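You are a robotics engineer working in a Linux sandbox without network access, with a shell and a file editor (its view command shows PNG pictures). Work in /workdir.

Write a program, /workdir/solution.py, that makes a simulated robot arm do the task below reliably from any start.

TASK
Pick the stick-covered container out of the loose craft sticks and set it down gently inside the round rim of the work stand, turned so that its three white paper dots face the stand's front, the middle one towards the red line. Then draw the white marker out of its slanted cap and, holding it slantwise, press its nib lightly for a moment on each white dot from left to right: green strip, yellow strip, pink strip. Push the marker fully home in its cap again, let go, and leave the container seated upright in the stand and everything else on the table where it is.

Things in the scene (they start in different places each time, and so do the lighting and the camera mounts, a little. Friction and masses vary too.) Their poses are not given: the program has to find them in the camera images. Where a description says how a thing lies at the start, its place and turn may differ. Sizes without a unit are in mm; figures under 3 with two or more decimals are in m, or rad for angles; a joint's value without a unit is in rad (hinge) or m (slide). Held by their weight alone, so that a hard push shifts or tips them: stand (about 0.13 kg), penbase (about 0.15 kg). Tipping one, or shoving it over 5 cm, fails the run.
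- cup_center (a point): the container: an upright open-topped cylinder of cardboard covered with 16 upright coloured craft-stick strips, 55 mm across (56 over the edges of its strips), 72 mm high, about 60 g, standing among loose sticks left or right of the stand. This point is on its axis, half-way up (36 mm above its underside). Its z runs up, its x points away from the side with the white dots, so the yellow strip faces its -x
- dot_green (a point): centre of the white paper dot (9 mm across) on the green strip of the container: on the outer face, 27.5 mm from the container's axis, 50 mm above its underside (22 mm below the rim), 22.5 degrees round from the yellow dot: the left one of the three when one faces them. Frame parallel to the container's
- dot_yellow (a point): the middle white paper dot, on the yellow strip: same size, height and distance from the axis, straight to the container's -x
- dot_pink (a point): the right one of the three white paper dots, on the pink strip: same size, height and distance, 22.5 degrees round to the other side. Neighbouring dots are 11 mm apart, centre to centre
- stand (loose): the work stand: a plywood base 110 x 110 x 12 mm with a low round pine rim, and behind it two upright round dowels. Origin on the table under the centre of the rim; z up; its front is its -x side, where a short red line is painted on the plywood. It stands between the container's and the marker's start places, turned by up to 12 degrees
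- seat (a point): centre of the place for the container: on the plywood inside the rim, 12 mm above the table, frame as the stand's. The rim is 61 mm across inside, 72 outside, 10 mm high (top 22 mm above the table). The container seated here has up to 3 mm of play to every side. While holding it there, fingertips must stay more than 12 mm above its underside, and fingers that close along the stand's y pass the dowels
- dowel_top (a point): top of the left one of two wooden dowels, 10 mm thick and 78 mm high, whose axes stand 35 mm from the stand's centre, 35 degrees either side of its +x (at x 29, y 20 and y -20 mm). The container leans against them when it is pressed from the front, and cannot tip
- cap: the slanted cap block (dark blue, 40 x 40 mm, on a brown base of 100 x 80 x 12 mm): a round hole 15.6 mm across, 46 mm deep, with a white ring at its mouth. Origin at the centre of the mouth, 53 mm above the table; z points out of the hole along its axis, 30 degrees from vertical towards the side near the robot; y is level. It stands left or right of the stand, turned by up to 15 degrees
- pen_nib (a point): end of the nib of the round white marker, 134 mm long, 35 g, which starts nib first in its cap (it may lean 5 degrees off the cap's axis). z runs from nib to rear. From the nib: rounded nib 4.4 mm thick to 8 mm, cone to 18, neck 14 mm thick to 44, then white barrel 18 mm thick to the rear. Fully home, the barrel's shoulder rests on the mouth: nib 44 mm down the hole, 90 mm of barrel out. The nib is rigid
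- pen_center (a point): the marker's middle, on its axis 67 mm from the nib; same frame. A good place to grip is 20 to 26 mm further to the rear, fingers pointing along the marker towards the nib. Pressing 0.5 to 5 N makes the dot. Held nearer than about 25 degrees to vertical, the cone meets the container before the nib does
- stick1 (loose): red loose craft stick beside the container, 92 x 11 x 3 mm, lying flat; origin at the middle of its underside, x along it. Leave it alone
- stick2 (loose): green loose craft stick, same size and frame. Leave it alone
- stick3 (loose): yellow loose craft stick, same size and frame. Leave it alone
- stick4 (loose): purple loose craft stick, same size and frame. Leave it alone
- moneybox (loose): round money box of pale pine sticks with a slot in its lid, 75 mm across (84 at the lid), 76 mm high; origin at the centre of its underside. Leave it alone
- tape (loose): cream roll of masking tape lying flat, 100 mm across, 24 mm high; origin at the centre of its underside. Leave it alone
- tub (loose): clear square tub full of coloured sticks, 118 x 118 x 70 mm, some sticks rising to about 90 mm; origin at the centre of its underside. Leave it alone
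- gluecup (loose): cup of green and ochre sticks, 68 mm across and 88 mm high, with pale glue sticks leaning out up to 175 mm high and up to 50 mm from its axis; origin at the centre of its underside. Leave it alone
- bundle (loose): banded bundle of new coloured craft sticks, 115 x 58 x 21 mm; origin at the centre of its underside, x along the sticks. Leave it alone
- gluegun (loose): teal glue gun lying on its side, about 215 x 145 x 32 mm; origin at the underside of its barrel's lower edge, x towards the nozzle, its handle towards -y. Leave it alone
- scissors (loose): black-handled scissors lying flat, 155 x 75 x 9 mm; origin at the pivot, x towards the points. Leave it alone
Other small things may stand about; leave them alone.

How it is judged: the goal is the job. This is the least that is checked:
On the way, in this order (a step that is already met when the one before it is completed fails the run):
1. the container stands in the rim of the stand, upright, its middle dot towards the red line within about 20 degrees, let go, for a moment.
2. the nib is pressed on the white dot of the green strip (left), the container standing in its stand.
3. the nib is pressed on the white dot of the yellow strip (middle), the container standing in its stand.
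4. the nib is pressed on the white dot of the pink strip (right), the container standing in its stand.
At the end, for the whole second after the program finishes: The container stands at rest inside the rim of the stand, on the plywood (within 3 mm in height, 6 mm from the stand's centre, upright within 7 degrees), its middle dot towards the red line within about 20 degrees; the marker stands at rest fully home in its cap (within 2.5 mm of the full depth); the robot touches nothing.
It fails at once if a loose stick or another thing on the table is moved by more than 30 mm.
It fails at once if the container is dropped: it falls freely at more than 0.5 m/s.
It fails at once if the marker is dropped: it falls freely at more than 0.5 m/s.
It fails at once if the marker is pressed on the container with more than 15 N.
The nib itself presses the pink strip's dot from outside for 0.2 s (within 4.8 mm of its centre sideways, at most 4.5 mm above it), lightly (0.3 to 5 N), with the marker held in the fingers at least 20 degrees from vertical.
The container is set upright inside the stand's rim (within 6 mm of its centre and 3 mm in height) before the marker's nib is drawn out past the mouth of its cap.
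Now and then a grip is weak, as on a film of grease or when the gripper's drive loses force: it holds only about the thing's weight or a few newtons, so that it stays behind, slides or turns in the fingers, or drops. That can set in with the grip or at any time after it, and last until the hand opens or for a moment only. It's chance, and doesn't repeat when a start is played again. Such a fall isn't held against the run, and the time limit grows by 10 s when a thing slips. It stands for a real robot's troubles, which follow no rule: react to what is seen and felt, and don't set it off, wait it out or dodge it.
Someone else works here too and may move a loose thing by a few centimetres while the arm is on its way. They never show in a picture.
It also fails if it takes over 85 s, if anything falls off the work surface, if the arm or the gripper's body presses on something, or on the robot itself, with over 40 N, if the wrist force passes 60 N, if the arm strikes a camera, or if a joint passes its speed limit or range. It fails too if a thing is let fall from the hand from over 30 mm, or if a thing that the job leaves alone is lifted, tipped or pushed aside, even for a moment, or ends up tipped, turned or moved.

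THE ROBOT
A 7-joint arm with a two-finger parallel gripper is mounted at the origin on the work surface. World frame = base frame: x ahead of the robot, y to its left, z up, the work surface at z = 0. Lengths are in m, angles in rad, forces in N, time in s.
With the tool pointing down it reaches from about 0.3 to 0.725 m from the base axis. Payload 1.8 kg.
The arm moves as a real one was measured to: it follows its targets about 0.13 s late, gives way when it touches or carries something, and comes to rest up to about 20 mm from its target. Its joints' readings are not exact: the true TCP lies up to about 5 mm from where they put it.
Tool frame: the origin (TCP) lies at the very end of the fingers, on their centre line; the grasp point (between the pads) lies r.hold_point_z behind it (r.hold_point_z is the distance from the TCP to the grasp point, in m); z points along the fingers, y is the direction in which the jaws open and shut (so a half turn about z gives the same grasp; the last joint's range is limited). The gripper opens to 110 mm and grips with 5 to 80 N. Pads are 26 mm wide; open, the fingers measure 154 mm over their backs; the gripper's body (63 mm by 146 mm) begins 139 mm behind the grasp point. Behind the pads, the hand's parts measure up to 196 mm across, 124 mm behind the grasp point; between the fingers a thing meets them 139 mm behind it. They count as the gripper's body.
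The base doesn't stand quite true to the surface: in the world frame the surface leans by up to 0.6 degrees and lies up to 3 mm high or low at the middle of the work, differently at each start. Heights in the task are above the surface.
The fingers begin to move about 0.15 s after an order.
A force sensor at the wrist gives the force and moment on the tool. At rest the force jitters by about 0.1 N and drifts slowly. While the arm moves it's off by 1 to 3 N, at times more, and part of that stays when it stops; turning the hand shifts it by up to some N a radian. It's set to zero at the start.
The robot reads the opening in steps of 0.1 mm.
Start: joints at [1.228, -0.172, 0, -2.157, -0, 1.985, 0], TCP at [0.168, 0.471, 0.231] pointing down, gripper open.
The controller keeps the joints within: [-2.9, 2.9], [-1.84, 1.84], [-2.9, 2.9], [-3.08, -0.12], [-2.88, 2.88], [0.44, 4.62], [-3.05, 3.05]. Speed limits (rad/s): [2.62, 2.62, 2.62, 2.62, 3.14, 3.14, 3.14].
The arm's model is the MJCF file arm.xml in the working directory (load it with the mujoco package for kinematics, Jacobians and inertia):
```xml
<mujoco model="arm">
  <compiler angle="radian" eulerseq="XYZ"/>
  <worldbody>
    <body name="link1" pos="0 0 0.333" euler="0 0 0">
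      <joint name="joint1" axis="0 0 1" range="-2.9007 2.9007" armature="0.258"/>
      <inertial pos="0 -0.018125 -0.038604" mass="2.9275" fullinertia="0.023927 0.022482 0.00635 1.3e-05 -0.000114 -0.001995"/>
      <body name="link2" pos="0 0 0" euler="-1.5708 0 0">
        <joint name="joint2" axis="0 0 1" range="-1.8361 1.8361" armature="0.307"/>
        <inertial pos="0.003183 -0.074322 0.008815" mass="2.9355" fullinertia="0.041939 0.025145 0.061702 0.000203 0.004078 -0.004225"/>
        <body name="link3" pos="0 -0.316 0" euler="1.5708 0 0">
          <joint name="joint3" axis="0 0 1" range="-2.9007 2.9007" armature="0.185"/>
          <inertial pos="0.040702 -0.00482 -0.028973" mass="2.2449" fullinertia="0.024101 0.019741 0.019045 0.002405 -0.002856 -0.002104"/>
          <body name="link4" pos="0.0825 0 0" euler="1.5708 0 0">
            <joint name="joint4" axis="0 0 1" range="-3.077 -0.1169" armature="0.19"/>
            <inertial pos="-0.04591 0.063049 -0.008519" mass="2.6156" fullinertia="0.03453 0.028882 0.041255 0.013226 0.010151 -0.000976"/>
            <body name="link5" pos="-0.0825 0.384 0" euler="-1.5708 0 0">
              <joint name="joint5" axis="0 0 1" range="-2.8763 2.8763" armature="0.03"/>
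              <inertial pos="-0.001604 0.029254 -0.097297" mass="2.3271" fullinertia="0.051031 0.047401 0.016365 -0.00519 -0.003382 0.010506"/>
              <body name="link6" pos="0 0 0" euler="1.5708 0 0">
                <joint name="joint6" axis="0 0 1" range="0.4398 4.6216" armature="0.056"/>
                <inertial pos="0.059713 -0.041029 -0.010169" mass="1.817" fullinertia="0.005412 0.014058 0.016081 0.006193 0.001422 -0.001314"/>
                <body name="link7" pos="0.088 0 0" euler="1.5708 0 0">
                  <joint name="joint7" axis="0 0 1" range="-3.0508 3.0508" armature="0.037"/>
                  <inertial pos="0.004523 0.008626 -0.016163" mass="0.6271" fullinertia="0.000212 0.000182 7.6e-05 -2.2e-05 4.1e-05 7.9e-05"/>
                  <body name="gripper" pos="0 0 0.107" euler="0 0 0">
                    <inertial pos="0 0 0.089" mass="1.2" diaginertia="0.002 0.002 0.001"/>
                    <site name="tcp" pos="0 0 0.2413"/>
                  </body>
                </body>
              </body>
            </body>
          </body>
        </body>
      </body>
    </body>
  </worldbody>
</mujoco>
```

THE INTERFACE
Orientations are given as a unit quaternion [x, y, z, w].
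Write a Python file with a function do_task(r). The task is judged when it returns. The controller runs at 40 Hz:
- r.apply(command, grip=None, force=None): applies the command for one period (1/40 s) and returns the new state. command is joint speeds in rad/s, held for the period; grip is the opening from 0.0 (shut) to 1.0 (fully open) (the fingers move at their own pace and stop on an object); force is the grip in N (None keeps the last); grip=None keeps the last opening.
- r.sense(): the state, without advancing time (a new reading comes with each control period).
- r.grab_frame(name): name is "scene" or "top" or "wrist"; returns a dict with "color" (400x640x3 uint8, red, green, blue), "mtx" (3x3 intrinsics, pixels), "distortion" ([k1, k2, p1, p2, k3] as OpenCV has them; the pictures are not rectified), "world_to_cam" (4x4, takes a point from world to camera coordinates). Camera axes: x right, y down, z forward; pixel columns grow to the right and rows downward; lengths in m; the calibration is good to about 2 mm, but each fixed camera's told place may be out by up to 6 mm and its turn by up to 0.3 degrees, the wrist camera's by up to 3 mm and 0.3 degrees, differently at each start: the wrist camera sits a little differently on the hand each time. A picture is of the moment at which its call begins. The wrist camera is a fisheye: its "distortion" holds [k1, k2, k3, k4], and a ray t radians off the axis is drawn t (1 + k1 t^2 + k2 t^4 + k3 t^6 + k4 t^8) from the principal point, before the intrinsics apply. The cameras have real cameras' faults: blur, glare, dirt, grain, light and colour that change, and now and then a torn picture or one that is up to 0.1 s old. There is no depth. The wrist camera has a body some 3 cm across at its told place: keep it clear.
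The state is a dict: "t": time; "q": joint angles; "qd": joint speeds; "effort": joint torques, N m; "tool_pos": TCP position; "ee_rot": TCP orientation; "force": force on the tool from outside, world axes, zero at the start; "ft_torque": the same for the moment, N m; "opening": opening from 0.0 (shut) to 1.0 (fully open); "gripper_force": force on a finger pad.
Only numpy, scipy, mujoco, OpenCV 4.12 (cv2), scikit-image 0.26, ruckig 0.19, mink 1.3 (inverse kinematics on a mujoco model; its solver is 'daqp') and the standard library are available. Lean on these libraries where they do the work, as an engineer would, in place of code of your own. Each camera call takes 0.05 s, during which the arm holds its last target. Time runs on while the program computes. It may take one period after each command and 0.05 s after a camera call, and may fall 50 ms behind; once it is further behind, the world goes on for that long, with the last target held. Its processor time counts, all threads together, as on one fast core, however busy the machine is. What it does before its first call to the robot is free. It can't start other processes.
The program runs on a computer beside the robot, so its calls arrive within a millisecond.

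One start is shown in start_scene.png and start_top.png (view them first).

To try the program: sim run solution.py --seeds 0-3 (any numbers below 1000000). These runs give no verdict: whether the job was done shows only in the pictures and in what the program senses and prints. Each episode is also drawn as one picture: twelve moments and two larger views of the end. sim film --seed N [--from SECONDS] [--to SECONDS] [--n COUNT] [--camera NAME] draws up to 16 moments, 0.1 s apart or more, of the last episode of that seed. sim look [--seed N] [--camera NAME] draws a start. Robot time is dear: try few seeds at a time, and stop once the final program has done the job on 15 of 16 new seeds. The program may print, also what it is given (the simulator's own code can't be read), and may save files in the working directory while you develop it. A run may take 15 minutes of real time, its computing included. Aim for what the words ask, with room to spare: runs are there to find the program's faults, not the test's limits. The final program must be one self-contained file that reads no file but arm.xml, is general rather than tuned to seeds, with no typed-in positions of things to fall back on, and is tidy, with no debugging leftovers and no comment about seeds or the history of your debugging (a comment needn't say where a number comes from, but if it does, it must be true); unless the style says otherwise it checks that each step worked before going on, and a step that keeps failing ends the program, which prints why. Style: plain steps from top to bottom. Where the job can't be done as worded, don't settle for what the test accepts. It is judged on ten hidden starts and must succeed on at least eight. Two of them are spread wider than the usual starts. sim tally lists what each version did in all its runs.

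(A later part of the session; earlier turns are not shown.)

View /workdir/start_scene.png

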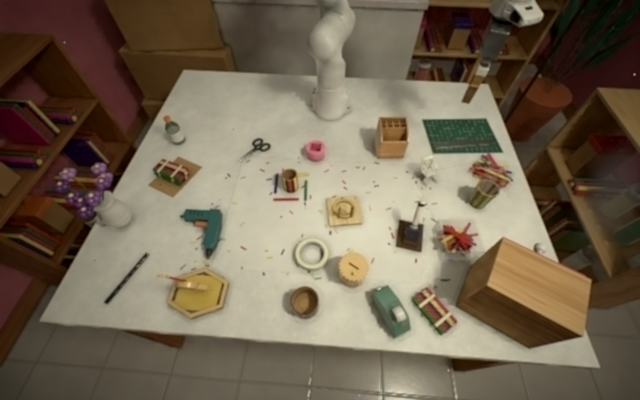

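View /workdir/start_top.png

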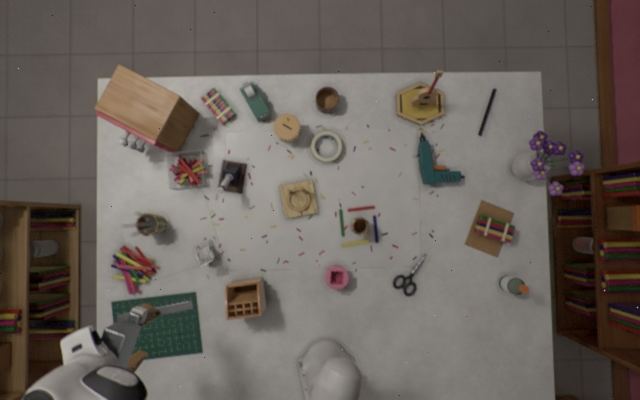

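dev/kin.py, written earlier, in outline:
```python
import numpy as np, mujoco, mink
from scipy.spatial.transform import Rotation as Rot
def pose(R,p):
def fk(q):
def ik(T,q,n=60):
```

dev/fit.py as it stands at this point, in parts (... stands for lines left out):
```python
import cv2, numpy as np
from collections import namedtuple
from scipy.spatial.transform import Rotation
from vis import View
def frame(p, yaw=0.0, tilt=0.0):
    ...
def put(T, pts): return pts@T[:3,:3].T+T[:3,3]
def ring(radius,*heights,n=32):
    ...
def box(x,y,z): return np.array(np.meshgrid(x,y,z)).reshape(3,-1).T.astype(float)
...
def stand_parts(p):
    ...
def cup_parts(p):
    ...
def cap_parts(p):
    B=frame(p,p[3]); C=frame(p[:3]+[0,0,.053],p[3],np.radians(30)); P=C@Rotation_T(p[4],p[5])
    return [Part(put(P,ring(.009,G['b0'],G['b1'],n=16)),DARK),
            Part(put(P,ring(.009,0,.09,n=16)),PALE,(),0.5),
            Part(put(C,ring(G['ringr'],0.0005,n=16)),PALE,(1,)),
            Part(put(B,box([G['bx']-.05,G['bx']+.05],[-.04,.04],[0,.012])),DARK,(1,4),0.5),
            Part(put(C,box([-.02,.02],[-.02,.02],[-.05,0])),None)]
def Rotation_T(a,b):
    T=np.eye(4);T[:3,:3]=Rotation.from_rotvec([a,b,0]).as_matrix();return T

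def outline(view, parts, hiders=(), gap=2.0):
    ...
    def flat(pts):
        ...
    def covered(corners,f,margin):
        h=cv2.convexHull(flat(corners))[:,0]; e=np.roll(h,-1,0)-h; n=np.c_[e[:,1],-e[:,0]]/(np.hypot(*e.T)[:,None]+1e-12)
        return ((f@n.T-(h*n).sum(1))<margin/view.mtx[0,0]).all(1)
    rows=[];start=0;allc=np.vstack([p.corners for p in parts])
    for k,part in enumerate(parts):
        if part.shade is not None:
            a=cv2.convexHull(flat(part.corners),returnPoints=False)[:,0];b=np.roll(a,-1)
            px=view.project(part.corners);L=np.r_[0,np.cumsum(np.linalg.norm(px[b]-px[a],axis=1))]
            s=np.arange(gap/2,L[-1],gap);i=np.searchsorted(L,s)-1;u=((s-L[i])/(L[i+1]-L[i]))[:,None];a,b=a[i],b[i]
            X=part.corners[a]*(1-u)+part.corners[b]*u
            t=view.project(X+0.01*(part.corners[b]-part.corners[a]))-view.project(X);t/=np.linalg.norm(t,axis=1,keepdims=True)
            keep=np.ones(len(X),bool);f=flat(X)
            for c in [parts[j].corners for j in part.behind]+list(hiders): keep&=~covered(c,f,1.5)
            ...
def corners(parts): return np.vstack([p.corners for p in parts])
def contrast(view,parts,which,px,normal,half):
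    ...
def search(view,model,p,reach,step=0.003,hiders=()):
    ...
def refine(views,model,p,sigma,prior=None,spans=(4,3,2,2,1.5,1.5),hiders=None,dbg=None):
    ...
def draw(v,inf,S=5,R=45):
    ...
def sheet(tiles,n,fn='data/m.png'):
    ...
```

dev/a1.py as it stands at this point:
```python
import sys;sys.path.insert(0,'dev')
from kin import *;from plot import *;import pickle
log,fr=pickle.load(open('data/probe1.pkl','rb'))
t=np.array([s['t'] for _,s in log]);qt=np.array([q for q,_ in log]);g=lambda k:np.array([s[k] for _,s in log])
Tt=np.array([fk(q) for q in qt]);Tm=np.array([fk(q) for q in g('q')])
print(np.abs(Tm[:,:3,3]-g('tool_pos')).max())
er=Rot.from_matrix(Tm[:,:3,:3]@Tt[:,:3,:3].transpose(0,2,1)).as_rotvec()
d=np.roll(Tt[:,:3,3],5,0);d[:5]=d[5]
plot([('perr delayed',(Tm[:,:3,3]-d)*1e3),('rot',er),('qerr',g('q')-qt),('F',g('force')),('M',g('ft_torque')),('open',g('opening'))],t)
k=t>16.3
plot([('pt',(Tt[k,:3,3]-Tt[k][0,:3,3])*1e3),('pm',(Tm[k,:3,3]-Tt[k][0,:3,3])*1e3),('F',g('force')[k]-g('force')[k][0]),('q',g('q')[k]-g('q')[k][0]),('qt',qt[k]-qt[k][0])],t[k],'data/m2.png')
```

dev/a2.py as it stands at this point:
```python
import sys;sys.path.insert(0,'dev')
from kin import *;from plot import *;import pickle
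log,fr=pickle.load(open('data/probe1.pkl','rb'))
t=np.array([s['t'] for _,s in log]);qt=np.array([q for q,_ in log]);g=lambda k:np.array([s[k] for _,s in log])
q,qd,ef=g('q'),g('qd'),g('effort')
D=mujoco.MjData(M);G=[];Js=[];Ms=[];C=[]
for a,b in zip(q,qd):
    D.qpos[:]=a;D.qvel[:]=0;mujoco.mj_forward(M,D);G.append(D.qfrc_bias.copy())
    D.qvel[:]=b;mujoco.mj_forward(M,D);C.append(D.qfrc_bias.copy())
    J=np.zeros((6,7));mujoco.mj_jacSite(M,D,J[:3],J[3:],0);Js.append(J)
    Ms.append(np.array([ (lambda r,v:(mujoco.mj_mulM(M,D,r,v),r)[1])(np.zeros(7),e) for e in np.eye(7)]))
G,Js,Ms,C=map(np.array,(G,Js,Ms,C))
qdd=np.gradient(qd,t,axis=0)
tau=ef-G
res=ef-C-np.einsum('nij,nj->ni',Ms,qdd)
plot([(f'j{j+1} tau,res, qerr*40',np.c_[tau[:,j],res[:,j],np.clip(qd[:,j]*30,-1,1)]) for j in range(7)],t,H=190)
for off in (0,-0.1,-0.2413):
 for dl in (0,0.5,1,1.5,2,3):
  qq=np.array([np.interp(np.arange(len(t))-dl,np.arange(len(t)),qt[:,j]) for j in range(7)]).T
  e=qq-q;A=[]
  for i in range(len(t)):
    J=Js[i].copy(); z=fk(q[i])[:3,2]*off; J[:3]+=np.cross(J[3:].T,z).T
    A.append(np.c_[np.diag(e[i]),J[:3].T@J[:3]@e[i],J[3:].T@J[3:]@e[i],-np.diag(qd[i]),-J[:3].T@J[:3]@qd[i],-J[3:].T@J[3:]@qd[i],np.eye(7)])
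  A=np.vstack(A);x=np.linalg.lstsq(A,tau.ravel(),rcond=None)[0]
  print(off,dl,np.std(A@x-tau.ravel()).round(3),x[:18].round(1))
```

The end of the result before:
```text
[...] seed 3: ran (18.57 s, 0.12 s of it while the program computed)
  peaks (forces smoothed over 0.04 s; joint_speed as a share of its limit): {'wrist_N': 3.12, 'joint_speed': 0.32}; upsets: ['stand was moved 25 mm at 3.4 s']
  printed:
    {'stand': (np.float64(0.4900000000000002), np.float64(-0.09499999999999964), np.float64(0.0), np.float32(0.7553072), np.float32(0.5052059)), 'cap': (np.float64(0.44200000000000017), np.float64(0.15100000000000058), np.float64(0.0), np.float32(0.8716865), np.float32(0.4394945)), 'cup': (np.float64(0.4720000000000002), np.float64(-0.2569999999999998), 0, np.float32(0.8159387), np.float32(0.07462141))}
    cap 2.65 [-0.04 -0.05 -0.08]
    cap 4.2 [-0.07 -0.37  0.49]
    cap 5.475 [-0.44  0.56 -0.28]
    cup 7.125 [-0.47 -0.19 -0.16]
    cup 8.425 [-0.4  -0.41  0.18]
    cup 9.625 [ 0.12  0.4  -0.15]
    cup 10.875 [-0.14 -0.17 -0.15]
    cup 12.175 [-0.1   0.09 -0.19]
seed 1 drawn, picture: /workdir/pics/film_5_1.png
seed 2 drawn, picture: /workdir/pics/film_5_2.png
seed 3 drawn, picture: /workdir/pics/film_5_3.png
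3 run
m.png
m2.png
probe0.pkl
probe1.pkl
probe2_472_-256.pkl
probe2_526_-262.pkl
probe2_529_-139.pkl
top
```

```bash
cd /workdir; python - <<'E'
s=open('dev/fit.py').read()
a=s.index("G=dict(");b=s.index("def Rotation_T")
s=s[:a]+'''G=dict(bx=0.012,ringr=0.012,b0=0.072,b1=0.080)
def cap_parts(p):
    g=G if len(p)==6 else dict(zip(G,p[6:]))
    B=frame(p,p[3]); C=frame(p[:3]+[0,0,.053],p[3],np.radians(30)); P=C@Rotation_T(p[4],p[5])
    return [Part(put(P,ring(.009,g['b0'],g['b1'],n=16)),DARK,(5,)),
            Part(put(P,ring(.009,0,.09,n=16)),PALE,(),0.5),
            Part(put(C,ring(g['ringr'],0.0005,n=16)),PALE,(1,)),
            Part(put(B,box([g['bx']-.05,g['bx']+.05],[-.04,.04],[0,.012])),DARK,(1,4),0.5),
            Part(put(C,box([-.02,.02],[-.02,.02],[-.05,0])),None),
            Part(put(P,ring(.009,g['b1'],.09,n=16)),PALE)]
'''+s[b:]
s=s.replace("covered(c,f,1.5)","covered(c,f,0.5)")
open('dev/fit.py','w').write(s)
E
cat > dev/t_fit2.py <<'E'
import sys;sys.path.insert(0,'dev')
from fit import *;import pickle,time,glob
np.set_printoptions(precision=4,suppress=True,linewidth=170)
tiles=[];un=[]
for fn in sorted(glob.glob('data/probe2*')):
    log,fr,o=pickle.load(open(fn,'rb'))
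    V=[View(f,True) for t,n,f,s in fr if t=='cup'];d={}
    p,sc=search(V[0],cup_parts,np.r_[o['cup'][:2],0.],.06);p,q=refine(V[:1],cup_parts,p,[.05,.05,.005]);p,q=refine(V,cup_parts,p,[.05,.05,.005],dbg=d);print('cup',p,q,d['swell'])
    for v in V:
        pp,q=refine([v],cup_parts,p,[.05,.05,.0001],dbg=d);print('   ',(pp-p)*1e3,round(q,2),d['swell'])
        a,z=np.meshgrid(np.radians(np.arange(0,360,.4)),np.arange(.08,-.005,-.001))
        X=np.dstack([.0275*np.cos(a),.0275*np.sin(a),z])+pp
        vis=((v.eye-X)[...,:2]*np.dstack([np.cos(a),np.sin(a)])).sum(-1)/np.linalg.norm(v.eye-X,axis=-1)
        un.append((v.colour(v.project(X))*(vis>.05)[...,None])[:,:,::-1].astype(np.uint8))
    V=[View(f,True) for t,n,f,s in fr if t=='cap']
    p=np.r_[o['cap'][0]-.012,o['cap'][1],0,o['cap'][2],0,0];p,sc=search(V[0],cap_parts,p,.06);sg=[.05,.05,.005,.3,.06,.06]
    p,q=refine(V[:1],cap_parts,p,sg);p,q=refine(V,cap_parts,p,sg,dbg=d);print('cap',p,q,d['swell'])
    p,q=refine(V,cap_parts,np.r_[p,list(G.values())],sg+[.01]*4,dbg=d);print('cap',p,q,d['swell'])
    tiles+=[draw(v,f,6) for v,f in zip(V,d['info'])]
sheet(tiles,3);cv2.imwrite('data/m2.png',np.vstack([u for i,u in enumerate(un) if i%5!=2]))
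E
python dev/t_fit2.py
```

View /workdir/data/m.png

View /workdir/data/m2.png

```text
cup [ 0.4713 -0.252  -0.0051] 0.555765595463138 [-0.1    -0.2916]
    [-1.2147  1.311  -0.0013] 0.68 [-0.0852 -0.142 ]
    [ 0.4185 -0.1213 -0.0033] 0.56 [-0.0578 -0.2614]
    [-0.0994 -0.3796 -0.0025] 0.62 [-0.0918 -0.1415]
    [-0.3571 -0.4073 -0.0009] 0.55 [-0.02  -0.107]
    [ 1.7092  1.6498 -0.0012] 0.67 [-0.0462 -0.1604]
cap [ 0.4271  0.1614 -0.0013  0.0079  0.0166  0.0273] 0.5580448065173116 [ 0.0952  0.0018 -0.007  -0.4348  0.     -0.0761]
cap [ 0.4331  0.1614 -0.0023  0.0082  0.0151 -0.0399  0.006   0.0122  0.0743  0.083 ] 0.6475409836065574 [-0.0108  0.0937  0.0044 -0.3972  0.     -0.0321]
cup [ 0.5203 -0.2695 -0.0036] 0.4962121212121212 [-0.1007 -0.1579]
    [-2.0233  0.9813 -0.0012] 0.71 [-0.0691 -0.1414]
    [ 0.0833 -0.1702 -0.0007] 0.48 [ 0.0054 -0.114 ]
    [-0.3012 -0.5545 -0.0045] 0.65 [-0.1886 -0.2271]
    [-0.2436  1.0354 -0.0015] 0.53 [-0.0824 -0.1081]
    [ 1.6742  0.8059 -0.0015] 0.63 [-0.0917 -0.1408]
cap [ 0.5187  0.219  -0.0003 -0.1774  0.0088  0.0259] 0.5857142857142857 [ 0.097   0.0113  0.0317 -0.3082  0.     -0.0932]
cap [ 0.525   0.218  -0.0017 -0.1781  0.009  -0.0414  0.0053  0.0122  0.0748  0.0841] 0.7131147540983607 [-0.0051  0.1255  0.0084 -0.2526  0.     -0.0294]
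cup [ 0.5294 -0.1453 -0.0024] 0.6358490566037736 [-0.3182 -0.4895]
    [-1.2608  0.0899 -0.0017] 0.57 [-0.1597 -0.1223]
    [-0.1884  0.0747 -0.003 ] 0.54 [-0.1383 -0.1865]
    [ 0.4394 -0.5627 -0.0042] 0.62 [-0.2062 -0.1707]
    [-0.3037 -0.253  -0.0046] 0.67 [-0.2238 -0.2573]
    [ 1.2958  1.4328 -0.0012] 0.59 [-0.0234 -0.1864]
cap [ 0.6179  0.2001 -0.0023  0.0228  0.0017 -0.0635] 0.5304878048780488 [ 0.0464  0.1245  0.0802 -0.3319  0.     -0.1514]
cap [ 0.6185  0.2002 -0.0033  0.0179  0.0053 -0.0325  0.0045  0.0119  0.075   0.0899] 0.7448132780082988 [ 0.0344  0.1854 -0.0024 -0.3051  0.     -0.0943]
```

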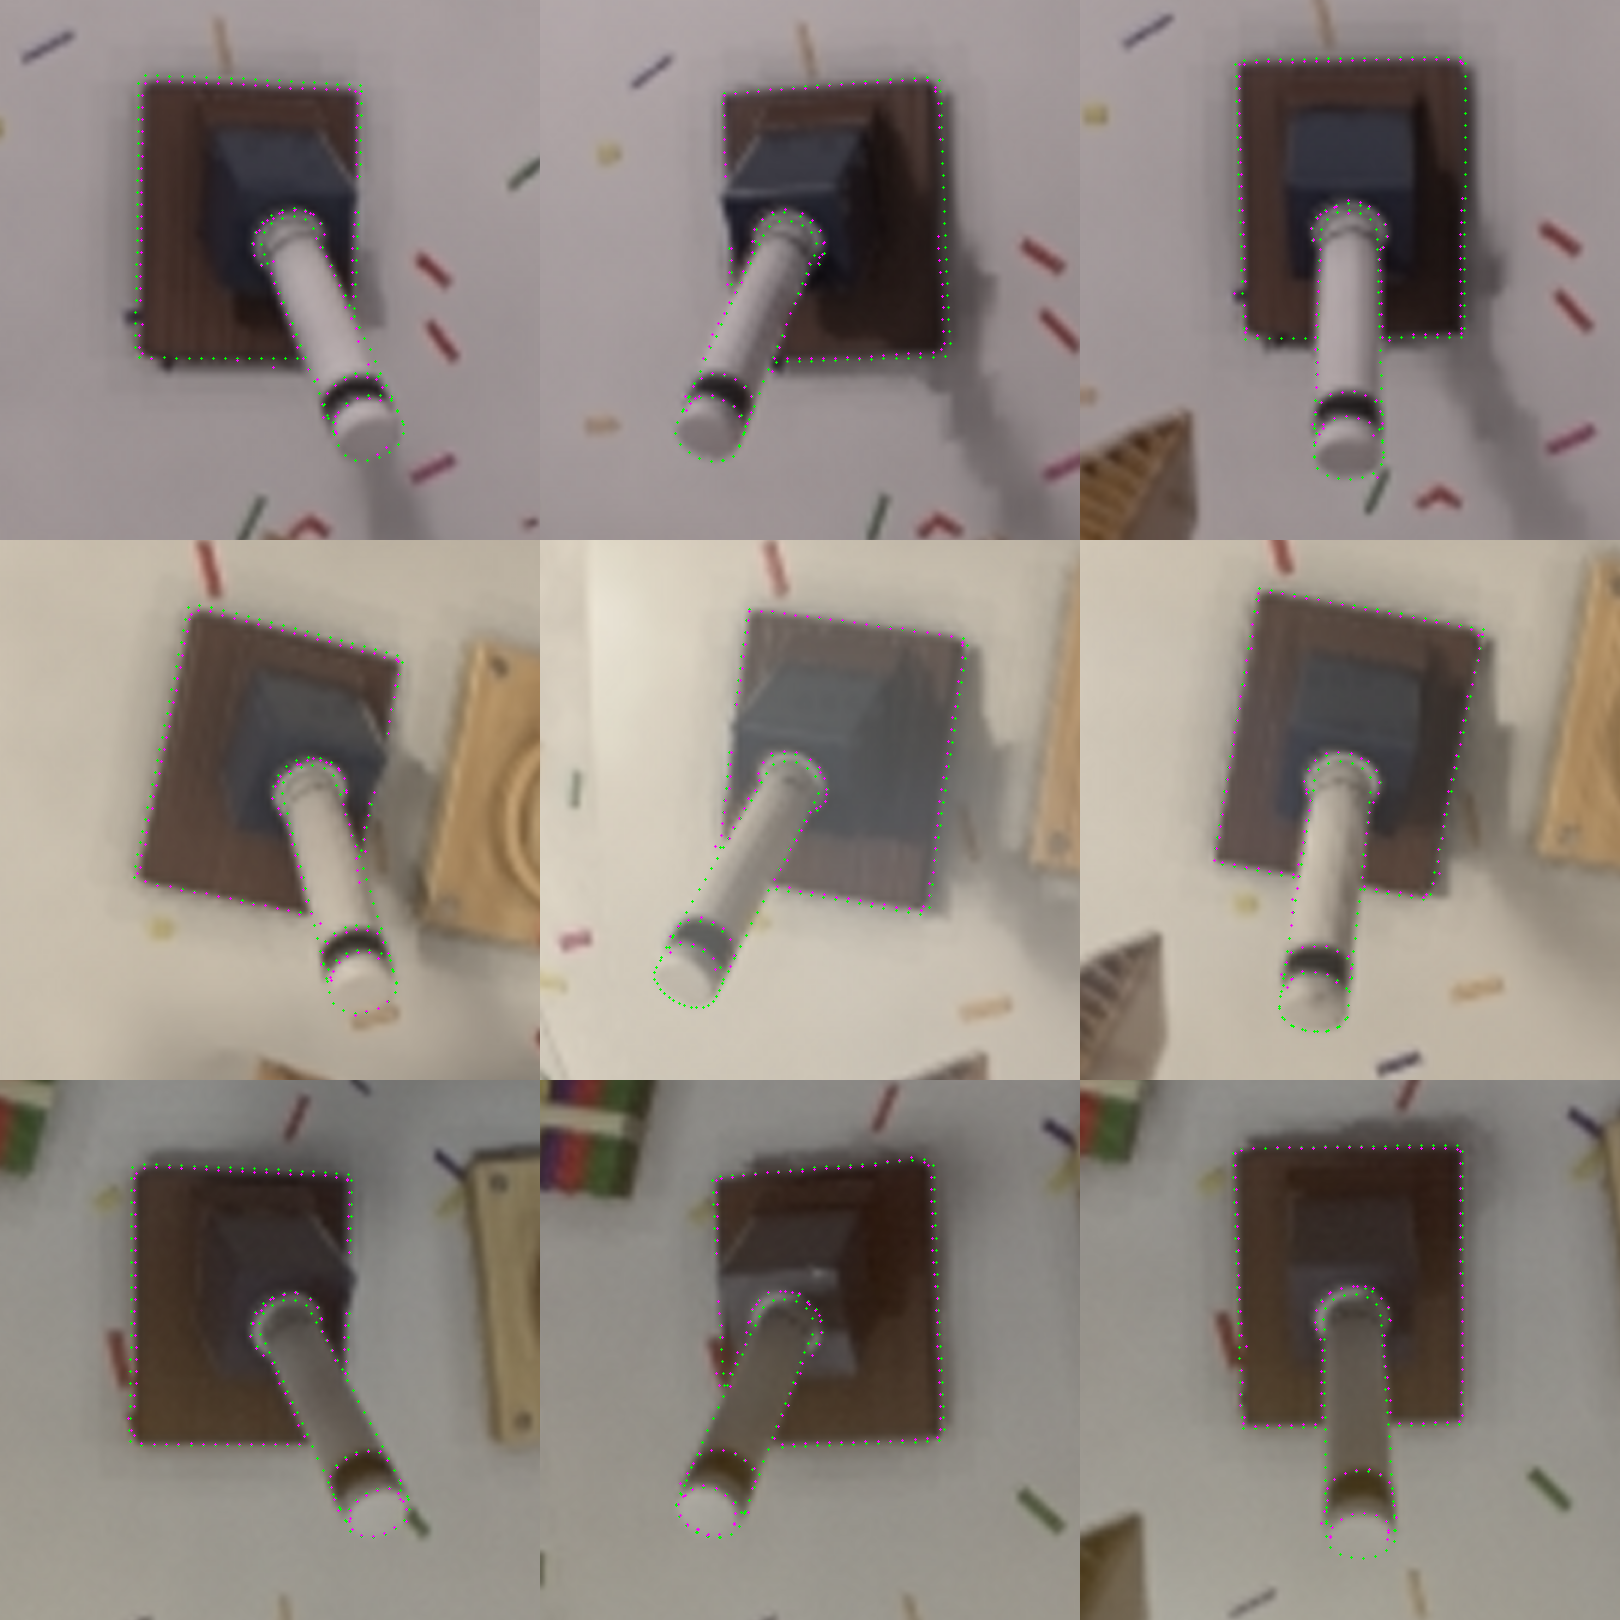

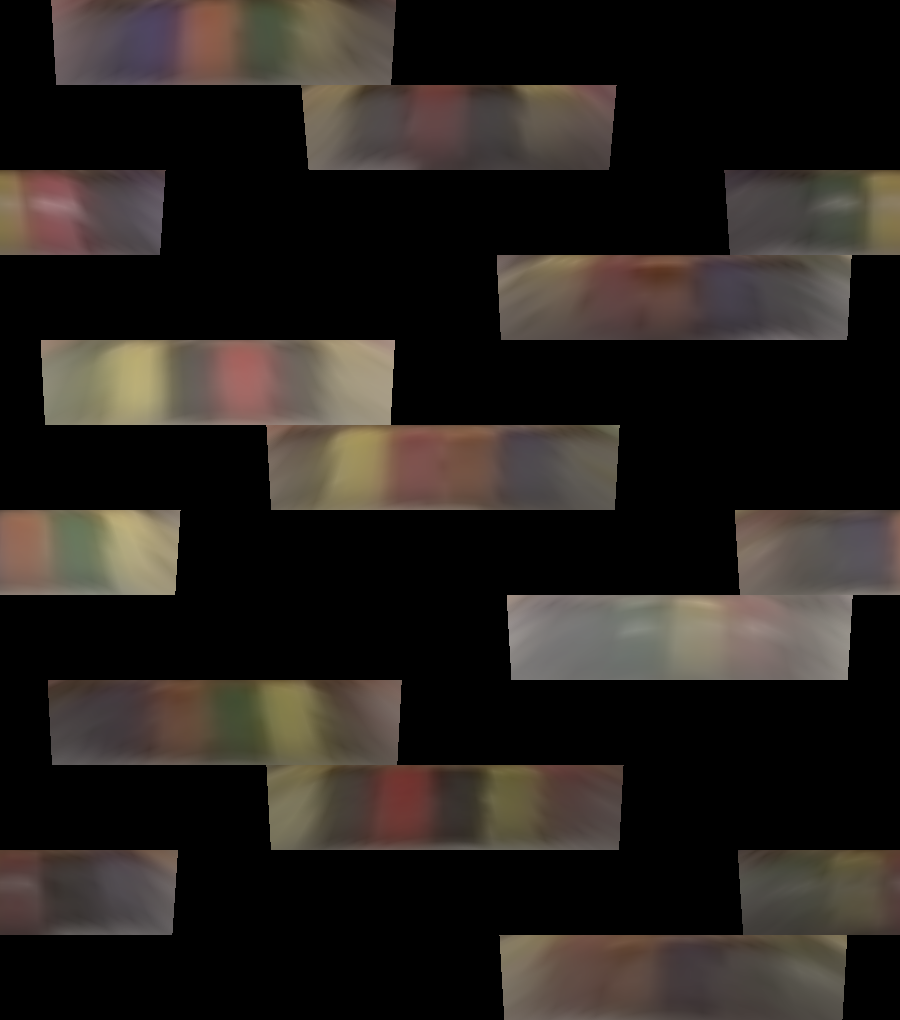

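```bash
cd /workdir; cat > dev/ba.py <<'E'
import sys;sys.path.insert(0,'dev')
from fit import *;import pickle,glob
from scipy.optimize import least_squares
from scipy import ndimage as ni
np.set_printoptions(precision=2,suppress=True,linewidth=170)
def ground(v,px,z=0):
    d=np.c_[cv2.fisheye.undistortPoints(px.reshape(-1,1,2).astype(float),v.mtx,v.distortion)[:,0],np.ones(len(px))]@v.to_cam[:3,:3]
    return v.eye+d*((z-v.eye[2])/d[:,2])[:,None]
def specks(v):
    m=v.rgb.min(-1);bg=cv2.medianBlur(m.astype(np.uint8),15).astype(np.float32);d=(bg-m)/(bg+5)
    lab,n=ni.label(d>0.08);out=[]
    for i,sl in enumerate(ni.find_objects(lab)):
        k=lab[sl]==i+1
        if 5<=k.sum()<70 and d[sl][k].max()>.2:
            c=ni.center_of_mass((d[sl]-.06)*k);out.append([sl[1].start+c[1],sl[0].start+c[0]])
    px=np.array(out);px=px[np.hypot(*(px-v.mtx[:2,2]).T)<190];X=ground(v,px)
    ok=(X[:,0]>.33)&(X[:,0]<.75)&(abs(X[:,1])<.4);return px[ok],X[ok]
for fn in sorted(glob.glob('data/probe2*'))+['data/probe1.pkl']:
    fr=pickle.load(open(fn,'rb'))[1];F=[f for t,n,f,s in fr if n=='wrist'];V=[View(f,True) for f in F];S=[specks(v) for v in V]
    print(fn,V[0].mtx[[0,1,0,1],[0,1,2,2]],V[0].distortion*100)
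    pairs=[]
    for i in range(len(V)):
        for j in range(i):
            D=np.linalg.norm(S[i][1][:,None]-S[j][1],axis=-1);a=np.where(D.min(1)<.009)[0]
            pairs.append((i,j,S[i][0][a],S[j][0][D.argmin(1)[a]]))
    def res(x):
        U=[]
        for f in F:
            T=np.eye(4);T[:3,:3]=Rotation.from_rotvec(x[:3]*1e-3).as_matrix();K=f['mtx'].copy();K[0,0]*=1+x[6]*1e-3;K[1,1]*=1+x[7]*1e-3
            u=View.__new__(View);u.mtx=K;u.distortion=np.array(f['distortion'])+[x[8]*1e-3,0,0,0];u.to_cam=T@f['world_to_cam'];u.eye=np.linalg.inv(u.to_cam)[:3,3];U.append(u)
        def g(u,p):
            X=ground(u,p);return ground(u,p,1e-3*(x[3]+x[4]*(X[:,0]-.55)+x[5]*X[:,1]))[:,:2]
        return np.concatenate([(g(U[i],a)-g(U[j],b)).ravel()*1e3 for i,j,a,b in pairs if len(a)])
    for free in ([3,4,5],[0,1,2,3,4,5],range(9)):
        def f(y):
            x=np.zeros(9);x[list(free)]=y;return res(x)
        o=least_squares(f,np.zeros(len(free)),loss='cauchy',f_scale=.6,diff_step=None);print(o.x,len(o.fun),np.median(abs(o.fun)).round(2))
E
python dev/ba.py
```

```text
data/probe2_472_-256.pkl [179.47 179.47 320.85 203.2 ] [ 7.23 -2.82  0.29 -0.04]
[-1.66  3.21 17.3 ] 1534 1.2
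[ 5.02 -7.87  8.37 -2.44 -1.99  9.27] 1534 0.69
[ 3.49 -6.94  8.29 -1.5  -3.64  8.41 -4.68 -6.31  5.01] 1534 0.66
data/probe2_526_-262.pkl [179.47 179.47 320.85 203.2 ] [ 7.23 -2.82  0.29 -0.04]
[-1.65 -0.92 10.64] 1510 1.17
[ 4.53 -0.63  9.88 -1.41 -6.49 11.34] 1510 0.63
[ 4.09 -0.73  9.86 -1.73 -6.67 10.75 -0.46 -1.15  1.86] 1510 0.58
data/probe2_529_-139.pkl [179.47 179.47 320.85 203.2 ] [ 7.23 -2.82  0.29 -0.04]
[ -0.23 -14.86   4.76] 1670 0.84
[ -0.75  -1.02   2.46  -0.23 -14.13   4.4 ] 1670 0.76
[  1.66  -3.28   4.32  -2.53 -16.68   0.98   6.88   1.32  -2.22] 1670 0.62
data/probe1.pkl [179.47 179.47 320.85 203.2 ] [ 7.23 -2.82  0.29 -0.04]
[  2.11 -10.6    9.55] 1992 1.4
[-4.37 -1.6  -3.61  2.99 -5.25  7.98] 1992 1.19
[  0.91  -2.88   1.33   7.95 -18.13   3.39 -12.87 -23.38   6.8 ] 1992 1.04
```

```bash
cd /workdir; python - <<'E'
s=open('dev/ba.py').read()
s=s[:s.index("    def res(x):")]+'''    N=len(V)
    def res(x):
        U=[]
        for k,f in enumerate(F):
            T=np.eye(4);T[:3,:3]=Rotation.from_rotvec(x[:3]*1e-3).as_matrix()
            u=View.__new__(View);u.mtx=f['mtx'];u.distortion=np.array(f['distortion']);u.to_cam=T@f['world_to_cam'];u.eye=np.linalg.inv(u.to_cam)[:3,3]
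            y=x[6+6*k:12+6*k]*1e-3;u.eye=u.eye+y[:3];u.to_cam[:3,:3]=u.to_cam[:3,:3]@Rotation.from_rotvec(y[3:]).as_matrix().T;U.append(u)
        def g(u,p):
            X=ground(u,p);return ground(u,p,1e-3*(x[3]+x[4]*(X[:,0]-.55)+x[5]*X[:,1]))[:,:2]
        return np.concatenate([(g(U[i],a)-g(U[j],b)).ravel()*1e3 for i,j,a,b in pairs if len(a)]+[x[6:]*np.tile([.4,.4,.4,.2,.2,.2],N)])
    o=least_squares(res,np.zeros(6+6*N),loss='soft_l1',f_scale=.4,max_nfev=25);print(o.x[:6],np.median(abs(o.fun)).round(2))
    Q=[s for t,n,f,s in fr if n=='wrist']
    for k in range(N): print('  ',V[k].eye,o.x[6+6*k:12+6*k],Q[k]['qd'].round(3)*10)
'''
open('dev/ba2.py','w').write(s)
E
python dev/ba2.py
```

```text
data/probe2_472_-256.pkl [179.47 179.47 320.85 203.2 ] [ 7.23 -2.82  0.29 -0.04]
[-5.42 -9.49  3.61  1.99 10.04  1.9 ] 0.17
   [0.44 0.27 0.39] [ 0.03 -4.89 -0.29  3.05 -3.39  0.28] [-0.01  0.01 -0.02 -0.    0.01  0.   -0.01]
   [0.44 0.03 0.39] [ 0.52 -2.16  0.14 -1.51 -2.24 -0.83] [-0.72  0.08  0.8   0.    0.49  0.01 -0.32]
   [0.48 0.15 0.39] [-0.21 -3.38 -0.06  1.19 -2.9  -0.05] [ 0.33 -0.01 -0.48  0.02 -0.19  0.    0.01]
   [ 0.47 -0.13  0.39] [ 0.18 -0.47 -0.21 -1.18  0.63 -0.41] [-0.66  0.01  0.72 -0.    0.28  0.   -0.18]
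   [ 0.38 -0.26  0.33] [ 1.41  0.81  0.22 -0.87  1.82  0.52] [-0.41 -0.    0.65  0.02  0.23  0.03 -0.  ]
   [ 0.47 -0.26  0.33] [0.19 1.3  0.42 0.1  1.08 0.49] [ 0.1  -0.   -0.14  0.01 -0.02 -0.   -0.01]
   [ 0.58 -0.26  0.33] [-1.43  1.86  0.3   0.75  0.99  0.51] [-0.    0.01 -0.1   0.01  0.11 -0.03 -0.01]
   [ 0.47 -0.39  0.39] [-0.84  3.68 -0.56 -0.49  1.28 -0.55] [-0.15 -0.    0.31 -0.   -0.04 -0.01 -0.01]
data/probe2_526_-262.pkl [179.47 179.47 320.85 203.2 ] [ 7.23 -2.82  0.29 -0.04]
[-8.15 -3.52  5.7   0.17  7.31  5.83] 0.21
   [0.54 0.34 0.39] [ 0.2  -2.88 -0.31  2.19 -1.94  0.44] [ 0.03 -0.02 -0.05  0.   -0.    0.01  0.  ]
   [0.54 0.1  0.39] [-0.18 -1.19  0.28 -0.86 -3.54  0.03] [-0.33  0.01  0.44  0.01  0.1   0.   -0.12]
   [0.58 0.22 0.39] [-0.22 -2.03  0.02  0.87 -2.31  0.5 ] [ 0.11  0.01 -0.23  0.   -0.01 -0.01  0.  ]
   [ 0.53 -0.13  0.39] [ 0.64 -0.01  0.15 -1.77  1.15 -0.23] [-0.4  -0.01  0.47  0.    0.12 -0.   -0.07]
   [ 0.4  -0.26  0.33] [ 1.75  0.62 -0.08 -2.21  2.39  0.51] [-0.4  -0.01  0.65 -0.    0.22 -0.01 -0.01]
   [ 0.53 -0.26  0.33] [0.24 0.54 0.22 0.52 0.37 0.28] [ 0.04  0.01 -0.14  0.    0.01 -0.02 -0.01]
   [ 0.64 -0.26  0.33] [-0.95  1.05  0.4   0.54  0.9  -0.95] [-0.    0.02 -0.08  0.    0.06  0.01  0.  ]
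   [ 0.53 -0.39  0.39] [-1.16  1.96 -0.84  0.31  1.06 -0.67] [-0.04  0.01  0.2  -0.02 -0.07 -0.01  0.1 ]
data/probe2_529_-139.pkl [179.47 179.47 320.85 203.2 ] [ 7.23 -2.82  0.29 -0.04]
[-39.42  28.78 -48.15  97.97  19.65  15.09] 0.16
   [0.62 0.32 0.39] [  0.06 -97.96   0.08   2.32   0.98  -0.1 ] [ 0.01 -0.01  0.03 -0.    0.   -0.01  0.01]
   [0.62 0.08 0.39] [-10.28 -33.31  -2.43   0.23  -0.65   0.09] [-0.17 -0.01  0.3   0.01 -0.01  0.   -0.01]
   [0.66 0.21 0.39] [-16.26 -67.53  -0.35   1.41  -0.59  -0.47] [-0.01 -0.01 -0.1   0.01  0.1  -0.02 -0.01]
   [ 0.53 -0.01  0.39] [10.95 -4.03 -4.89 -1.73 -0.47 -0.29] [-0.32 -0.    0.44  0.    0.17  0.01 -0.09]
   [ 0.4  -0.14  0.33] [41.9  36.37  6.86 -1.74  0.26 -0.28] [-0.48 -0.01  0.71  0.01  0.41  0.01 -0.16]
   [ 0.53 -0.14  0.33] [ 6.78 31.38  9.34 -0.08 -0.66  0.54] [ 0.05  0.01 -0.14  0.02 -0.03  0.01  0.  ]
   [ 0.64 -0.14  0.33] [-23.07  26.83  11.22   1.28  -0.6    0.4 ] [ 0.01 -0.   -0.05 -0.    0.01 -0.03 -0.  ]
   [ 0.53 -0.27  0.39] [-0.05 65.87 -8.62 -1.63  2.82 -0.15] [-0.18 -0.    0.35  0.01 -0.    0.    0.01]
data/probe1.pkl [179.47 179.47 320.85 203.2 ] [ 7.23 -2.82  0.29 -0.04]
[  0.86  -7.58  19.86 224.79  -3.33   3.55] 0.09
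   [0.48 0.06 0.42] [ 21.92   4.48 -55.73  -1.53  -1.85  -1.29] [-0.   -0.01  0.01  0.01  0.    0.02 -0.01]
   [ 0.37 -0.14  0.34] [101.08 140.02  -1.32  -2.17   0.55  -3.98] [ 0.01  0.   -0.01  0.    0.01  0.    0.01]
   [ 0.46 -0.13  0.33] [ 36.94 136.6    5.09   0.21  -0.29  -1.91] [-0.01  0.01 -0.   -0.   -0.   -0.01  0.  ]
   [ 0.54 -0.13  0.32] [-16.5  138.65  11.65  -0.41   1.47  -0.32] [ 0.    0.    0.   -0.01 -0.02 -0.    0.  ]
   [0.46 0.03 0.32] [40.36 26.8  11.32 -0.08 -0.47 -0.04] [-0.   -0.   -0.   -0.   -0.   -0.   -0.01]
   [0.52 0.1  0.33] [ -3.77 -22.22   1.42   0.93  -0.47   0.79] [-0.01  0.01  0.   -0.    0.01  0.01  0.01]
   [0.67 0.1  0.32] [-104.53  -19.3     5.59    1.67    3.      2.25] [-0.02 -0.01 -0.   -0.01  0.   -0.01  0.01]
   [0.51 0.16 0.38] [  4.63 -62.39 -29.52   0.38  -2.35  -0.09] [ 0.01 -0.01 -0.    0.01  0.    0.    0.  ]
   [0.62 0.26 0.37] [ -69.2  -127.11  -28.14    0.01    0.39    1.63] [-0.   -0.   -0.   -0.01  0.02 -0.02 -0.01]
   [0.61 0.26 0.38] [ -67.11 -128.54  -32.9     0.84   -0.08    1.61] [-0.01  0.    0.01 -0.01 -0.   -0.    0.  ]
```

```bash
cd /workdir; python - <<'E'
s=open('dev/ba.py').read()
s=s[:s.index("    def res(x):")]+'''    N=len(V);Q=[s for t,n,f,s in fr if n=='wrist'];log=pickle.load(open(fn,'rb'))[0]
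    from kin import fk
    tt=np.array([l[1]['t'] for l in log]);qq=np.array([l[1]['q'] for l in log])
    play=np.zeros(7);PL=[]
    for k in range(len(qq)):
        play=np.clip(play+(qq[k]-qq[max(k-1,0)])/.001,-1,1);PL.append(play)
    PL=[PL[np.searchsorted(tt,s['t'])-1] for s in Q]
    mount=np.linalg.inv(fk(Q[0]['q']))@np.linalg.inv(F[0]['world_to_cam'])
    print(np.array([(np.linalg.inv(fk(s['q']))@np.linalg.inv(f['world_to_cam'])-mount)[:3,3]*1e3 for s,f in zip(Q,F)]).T)
    def res(x):
        U=[]
        for k,f in enumerate(F):
            T=np.eye(4);T[:3,:3]=Rotation.from_rotvec(x[:3]*1e-3).as_matrix();K=f['mtx'].copy();K[0,0]*=1+x[27]*1e-3;K[1,1]*=1+x[27]*1e-3;K[:2,2]+=x[28:30]*.1
            q=Q[k]['q'];dq=1e-3*(x[6:13]+x[13:20]*PL[k]+x[20:27]*Q[k]['effort']/[10,10,10,10,2,2,2])
            u=View.__new__(View);u.mtx=K;u.distortion=np.array(f['distortion'])+[x[30]*1e-3,0,0,0];u.to_cam=T@f['world_to_cam']@fk(q)@np.linalg.inv(fk(q+dq));u.eye=np.linalg.inv(u.to_cam)[:3,3];U.append(u)
        def g(u,p):
            X=ground(u,p);return ground(u,p,1e-3*(x[3]+x[4]*(X[:,0]-.55)+x[5]*X[:,1]))[:,:2]
        return np.concatenate([(g(U[i],a)-g(U[j],b)).ravel()*1e3*.35/(U[i].eye[2]-x[3]*1e-3) for i,j,a,b in pairs if len(a)]+[x*np.r_[[.15]*6,[.4]*21,[.1]*4]])
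    b=list(range(6))
    for nm,free in (('rot',b),('intr',b+[27,28,29,30]),('off',b+list(range(6,13))),('off+intr',list(range(13))+[27,28,29,30]),('off+play',range(20)),('off+flex',list(range(13))+list(range(20,27))),('off+play+intr',list(range(20))+[27,28,29,30])):
        def f(y):
            x=np.zeros(31);x[list(free)]=y;return res(x)
        o=least_squares(f,np.zeros(len(free)),loss='cauchy',f_scale=.5,max_nfev=20);print(nm,np.median(abs(o.fun)).round(2),o.x.round(1))
'''
open('dev/ba2.py','w').write(s)
E
python dev/ba2.py
```

```text
data/probe2_472_-256.pkl [179.47 179.47 320.85 203.2 ] [ 7.23 -2.82  0.29 -0.04]
[[ 0.      0.0246 -0.066  -0.0291 -0.2281  0.0847  0.1578 -0.2203]
 [ 0.      0.3204 -0.207   0.2415  0.3856  0.0109 -0.1949  0.4019]
 [ 0.     -0.1221  0.0205  0.0064  0.001  -0.0224 -0.0648 -0.0159]]
rot 0.65 [ 4.9 -8.   8.4 -2.5 -2.2  8.7]
intr 0.62 [ 6.  -6.   8.6 -3.  -3.7  8.3 -1.3 -2.2  5.4  3.3]
off 0.17 [-1.2 -3.2  1.7 -2.9  8.3  3.1 -0.   5.6  4.8 10.1 -3.9 -0.8 -0.3]
off+intr 0.16 [-1.2 -2.2  1.1 -2.   9.   3.1 -0.   4.5  4.5  9.7 -4.5 -0.9 -0.2 -1.2 -0.8  0.7  0.3]
off+play 0.16 [-0.6 -3.1  1.5 -2.9  7.4  2.9 -0.   5.7  4.6 10.4 -4.2 -1.1 -0.3  0.2  0.1  0.3  0.1  0.  -0.  -0.1]
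off+flex 0.16 [-0.5 -3.3  1.7 -2.4  7.4  3.  -0.   2.8  4.6  7.8 -4.  -0.8 -0.3  0.8 -0.3  0.9  0.1 -0.2 -0.1 -0.4]
off+play+intr 0.16 [-1.1 -2.5  1.2 -1.9  9.3  2.6 -0.   3.5  4.3  9.4 -4.5 -1.2 -0.2  0.4  0.   0.4  0.   0.  -0.   0.  -0.8 -1.1  0.4 -0.1]
data/probe2_526_-262.pkl [179.4667 179.4667 320.8467 203.2   ] [ 7.226 -2.821  0.291 -0.04 ]
[[ 0.      0.1596  0.0143  0.0524 -0.1998  0.2484  0.1948 -0.0753]
 [ 0.      0.4213 -0.1902  0.3382  0.5036 -0.1246 -0.1143  0.3722]
 [ 0.     -0.1072 -0.1589 -0.1336 -0.1673 -0.1532 -0.1354 -0.142 ]]
rot 0.59 [ 4.3 -0.7  9.9 -1.4 -6.3 11.2]
intr 0.55 [ 5.7 -0.5  9.8 -2.5 -7.  10.8  1.5 -0.3  2.1  0.7]
off 0.2 [-0.   0.3  5.6 -3.   1.3  6.8 -0.1  6.5  5.3 11.  -3.7 -1.6 -0.2]
off+intr 0.2 [ 0.5 -0.6  4.9 -2.6  2.3  7.  -0.1  5.1  5.1 10.1 -4.1 -1.1 -0.2  0.   3.2  1.  -0.7]
off+play 0.2 [-0.1  0.2  5.4 -2.9  1.3  6.4 -0.1  6.2  5.2 11.  -3.7 -1.8 -0.2  0.2 -0.   0.2 -0.  -0.  -0.  -0. ]
off+flex 0.2 [ 0.3  0.6  5.3 -2.2  1.3  6.7 -0.1  1.2  5.1  8.5 -3.9 -0.5 -0.2  1.2 -0.5  1.2 -0.5 -0.1 -0.3 -0.4]
off+play+intr 0.2 [-0.5 -0.5  5.  -1.7  3.7  6.6 -0.1  3.2  4.8  9.3 -4.1 -1.2 -0.2  0.2 -0.   0.2 -0.  -0.  -0.1  0.1 -0.9  2.6  0.1 -0.4]
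data/probe2_529_-139.pkl [179.4667 179.4667 320.8467 203.2   ] [ 7.226 -2.821  0.291 -0.04 ]
[[ 0.      0.024  -0.0838 -0.002  -0.1844  0.0245  0.0087 -0.1833]
 [ 0.      0.241  -0.3547  0.3097  0.3357 -0.2025 -0.2069  0.3189]
 [ 0.      0.0507 -0.0302 -0.0167  0.0315  0.0189  0.0345 -0.0027]]
rot 0.72 [ -0.8  -0.9   2.4  -0.3 -14.    4.7]
intr 0.63 [  2.    4.7   3.1  -5.3 -15.5   2.8  13.4 -15.3  -2.1  -5.3]
off 0.21 [-2.2 -1.3  0.5 -1.2 -7.3 -0.3 -0.1  4.7  4.9 10.6 -4.5 -1.7 -0.1]
off+intr 0.2 [-1.9 -0.8  0.5 -1.5 -7.7 -0.4 -0.1  5.   5.  10.9 -4.4 -2.  -0.1  0.6 -1.5  0.5 -0.2]
off+play 0.2 [-1.9 -1.7  0.7 -1.4 -7.4 -0.2 -0.1  4.2  4.4  9.4 -3.9 -0.6 -0.1  0.4  0.3  0.3  0.2 -0.   0.1  0. ]
off+flex 0.21 [-2.3 -1.1  0.2 -0.3 -7.  -0.7 -0.1  0.3  4.6  8.6 -4.7 -1.6 -0.   0.6 -0.4  0.3 -0.2 -0.1 -0.2 -0.5]
off+play+intr 0.2 [-2.5 -0.6  0.4 -1.2 -6.  -0.6 -0.1  2.5  4.4  8.6 -4.3 -0.9 -0.1  0.5  0.3  0.4  0.3 -0.   0.1  0.   1.  -2.1 -0.4 -0.8]
data/probe1.pkl [179.4667 179.4667 320.8467 203.2   ] [ 7.226 -2.821  0.291 -0.04 ]
[[ 0.     -0.0054  0.0007 -0.0158 -0.058   0.0008 -0.0073  0.0016  0.0046  0.01  ]
 [ 0.      0.0145 -0.0108  0.0304  0.02    0.0108 -0.0368 -0.007  -0.0498  0.0178]
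 [ 0.      0.0117 -0.0102  0.0057  0.0038  0.0222  0.0185 -0.0094 -0.0258 -0.0247]]
rot 1.15 [-4.5 -1.4 -4.   2.9 -5.3  8.3]
intr 1.11 [  9.1   2.6  -4.8   3.8 -11.    7.6  -3.6  -7.   22.4   0.7]
off 0.27 [-5.9 -1.2 -6.9  2.5  3.4  6.8  0.   1.9  2.9  8.7 -5.1 -2.7 -5.4]
off+intr 0.27 [-3.1 -2.8 -4.5  3.1  1.8  7.   0.   2.1  3.6  8.3 -4.6 -2.3 -3.1 -2.2  2.9  4.1  0.8]
off+play 0.25 [-6.1 -0.9 -8.6  2.4  3.9  6.4  0.   2.3  3.3  8.3 -5.  -2.  -6.9 -0.  -0.1 -0.1 -0.  -0.1 -0.1 -0.2]
off+flex 0.26 [-5.8 -1.  -7.7  2.8  2.9  6.7  0.   1.3  3.   9.7 -4.9 -3.7 -6.8  0.1 -0.2  0.1 -0.4 -0.1  0.  -0.5]
off+play+intr 0.24 [-3.5 -1.8 -7.3  4.3  1.3  7.   0.   2.9  4.6  7.8 -3.6 -0.9 -6.4 -0.  -0.2 -0.1 -0.1 -0.2 -0.3 -0.1 -7.1  1.7  2.8  3.5]
```

```bash
cd /workdir; cat > dev/ba3.py <<'E'
import sys;sys.path.insert(0,'dev')
src=open('dev/ba.py').read();exec(src[:src.index('for fn in')])
from kin import fk,M
import mujoco
np.set_printoptions(precision=2,suppress=True,linewidth=170)
def grav(q):
    d=mujoco.MjData(M);d.qpos[:]=q;mujoco.mj_forward(M,d);return d.qfrc_bias.copy()
def load(fr):
    F=[f for t,n,f,s in fr if n=='wrist'];Q=[s for t,n,f,s in fr if n=='wrist'];V=[View(f,True) for f in F];S=[specks(v) for v in V]
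    I,A,Jx,B=[],[],[],[]
    for i in range(len(V)):
        for j in range(i):
            D=np.linalg.norm(S[i][1][:,None]-S[j][1],axis=-1);a=np.where(D.min(1)<.009)[0]
            I+=[i]*len(a);Jx+=[j]*len(a);A+=list(S[i][0][a]);B+=list(S[j][0][D.argmin(1)[a]])
    ray=lambda p:np.c_[cv2.fisheye.undistortPoints(np.array(p).reshape(-1,1,2),V[0].mtx,V[0].distortion)[:,0],np.ones(len(p))]
    return dict(I=np.array(I),J=np.array(Jx),A=ray(A),B=ray(B),q=[s['q'] for s in Q],g=[grav(s['q']) for s in Q],m=[np.linalg.inv(fk(s['q']))@np.linalg.inv(f['world_to_cam']) for s,f in zip(Q,F)])
def res(D,off,flex,x):
    T=np.eye(4);T[:3,:3]=Rotation.from_rotvec(x[:3]*1e-3).as_matrix();T[:3,3]=x[6:9]*1e-3
    C=np.array([fk(q+1e-3*(off-flex*g/10))@m@T for q,g,m in zip(D['q'],D['g'],D['m'])])
    n=np.array([-x[4]*1e-3,-x[5]*1e-3,1]);c=1e-3*(x[3]-.55*x[4])
    def g(I,r):
        d=np.einsum('nij,nj->ni',C[I,:3,:3],r);e=C[I,:3,3];return (e+d*((c-e@n)/(d@n))[:,None])[:,:2]
    return np.r_[((g(D['I'],D['A'])-g(D['J'],D['B']))*350/(C[D['I'],2,3]-x[3]*1e-3)[:,None]).ravel(),x*np.r_[[.3]*3,.1,.1,.1,[.6]*3]]
if __name__=='__main__':
    Ds=[load(pickle.load(open(fn,'rb'))[1]) for fn in sorted(glob.glob('data/probe2*'))+['data/probe1.pkl']]
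    for fl in (0,1):
        f=lambda y:np.concatenate([res(D,y[:7],fl*y[7:14],y[14+9*k:23+9*k]) for k,D in enumerate(Ds)]+[y[:14]*.1])
        o=least_squares(f,np.zeros(14+9*len(Ds)),loss='cauchy',f_scale=.4,max_nfev=30);print(o.cost,np.median(abs(o.fun)),o.x[:7],o.x[7:14]);print(o.x[14:].reshape(-1,9))
E
python dev/ba3.py
```

```text
405.9331508882874 0.21092251352538316 [-1.71  3.07  4.99  8.65 -3.9  -0.92 -1.34] [ 0.  0.  0.  0. -0.  0. -0.]
[[ 2.19  3.07 -0.66 -2.13 10.1   2.84 -0.02 -0.02 -0.02]
 [ 0.73 -0.84 -4.11 -2.26  3.56  6.67 -0.   -0.06 -0.01]
 [ 2.67  1.44  0.4  -1.13 -6.52 -0.15  0.12 -0.05  0.04]
 [ 1.93  4.04  1.4   1.58  0.94  5.92 -1.15 -1.73  0.09]]
397.6613652800697 0.2000804639102458 [-1.96  1.55  5.02  8.66 -4.12 -1.47 -1.2 ] [ 0.    0.44  0.35  0.3   0.8  -0.66  0.  ]
[[ 1.63  2.7  -0.52 -1.82  9.04  2.97 -0.06  0.02 -0.05]
 [ 0.12 -1.16 -4.08 -2.06  2.08  6.85 -0.01 -0.04  0.01]
 [ 1.89  1.34  0.42 -0.87 -8.15 -0.46  0.06 -0.05  0.03]
 [ 1.01  4.06  0.9   2.55 -0.82  5.75 -1.21 -1.72 -0.49]]
```

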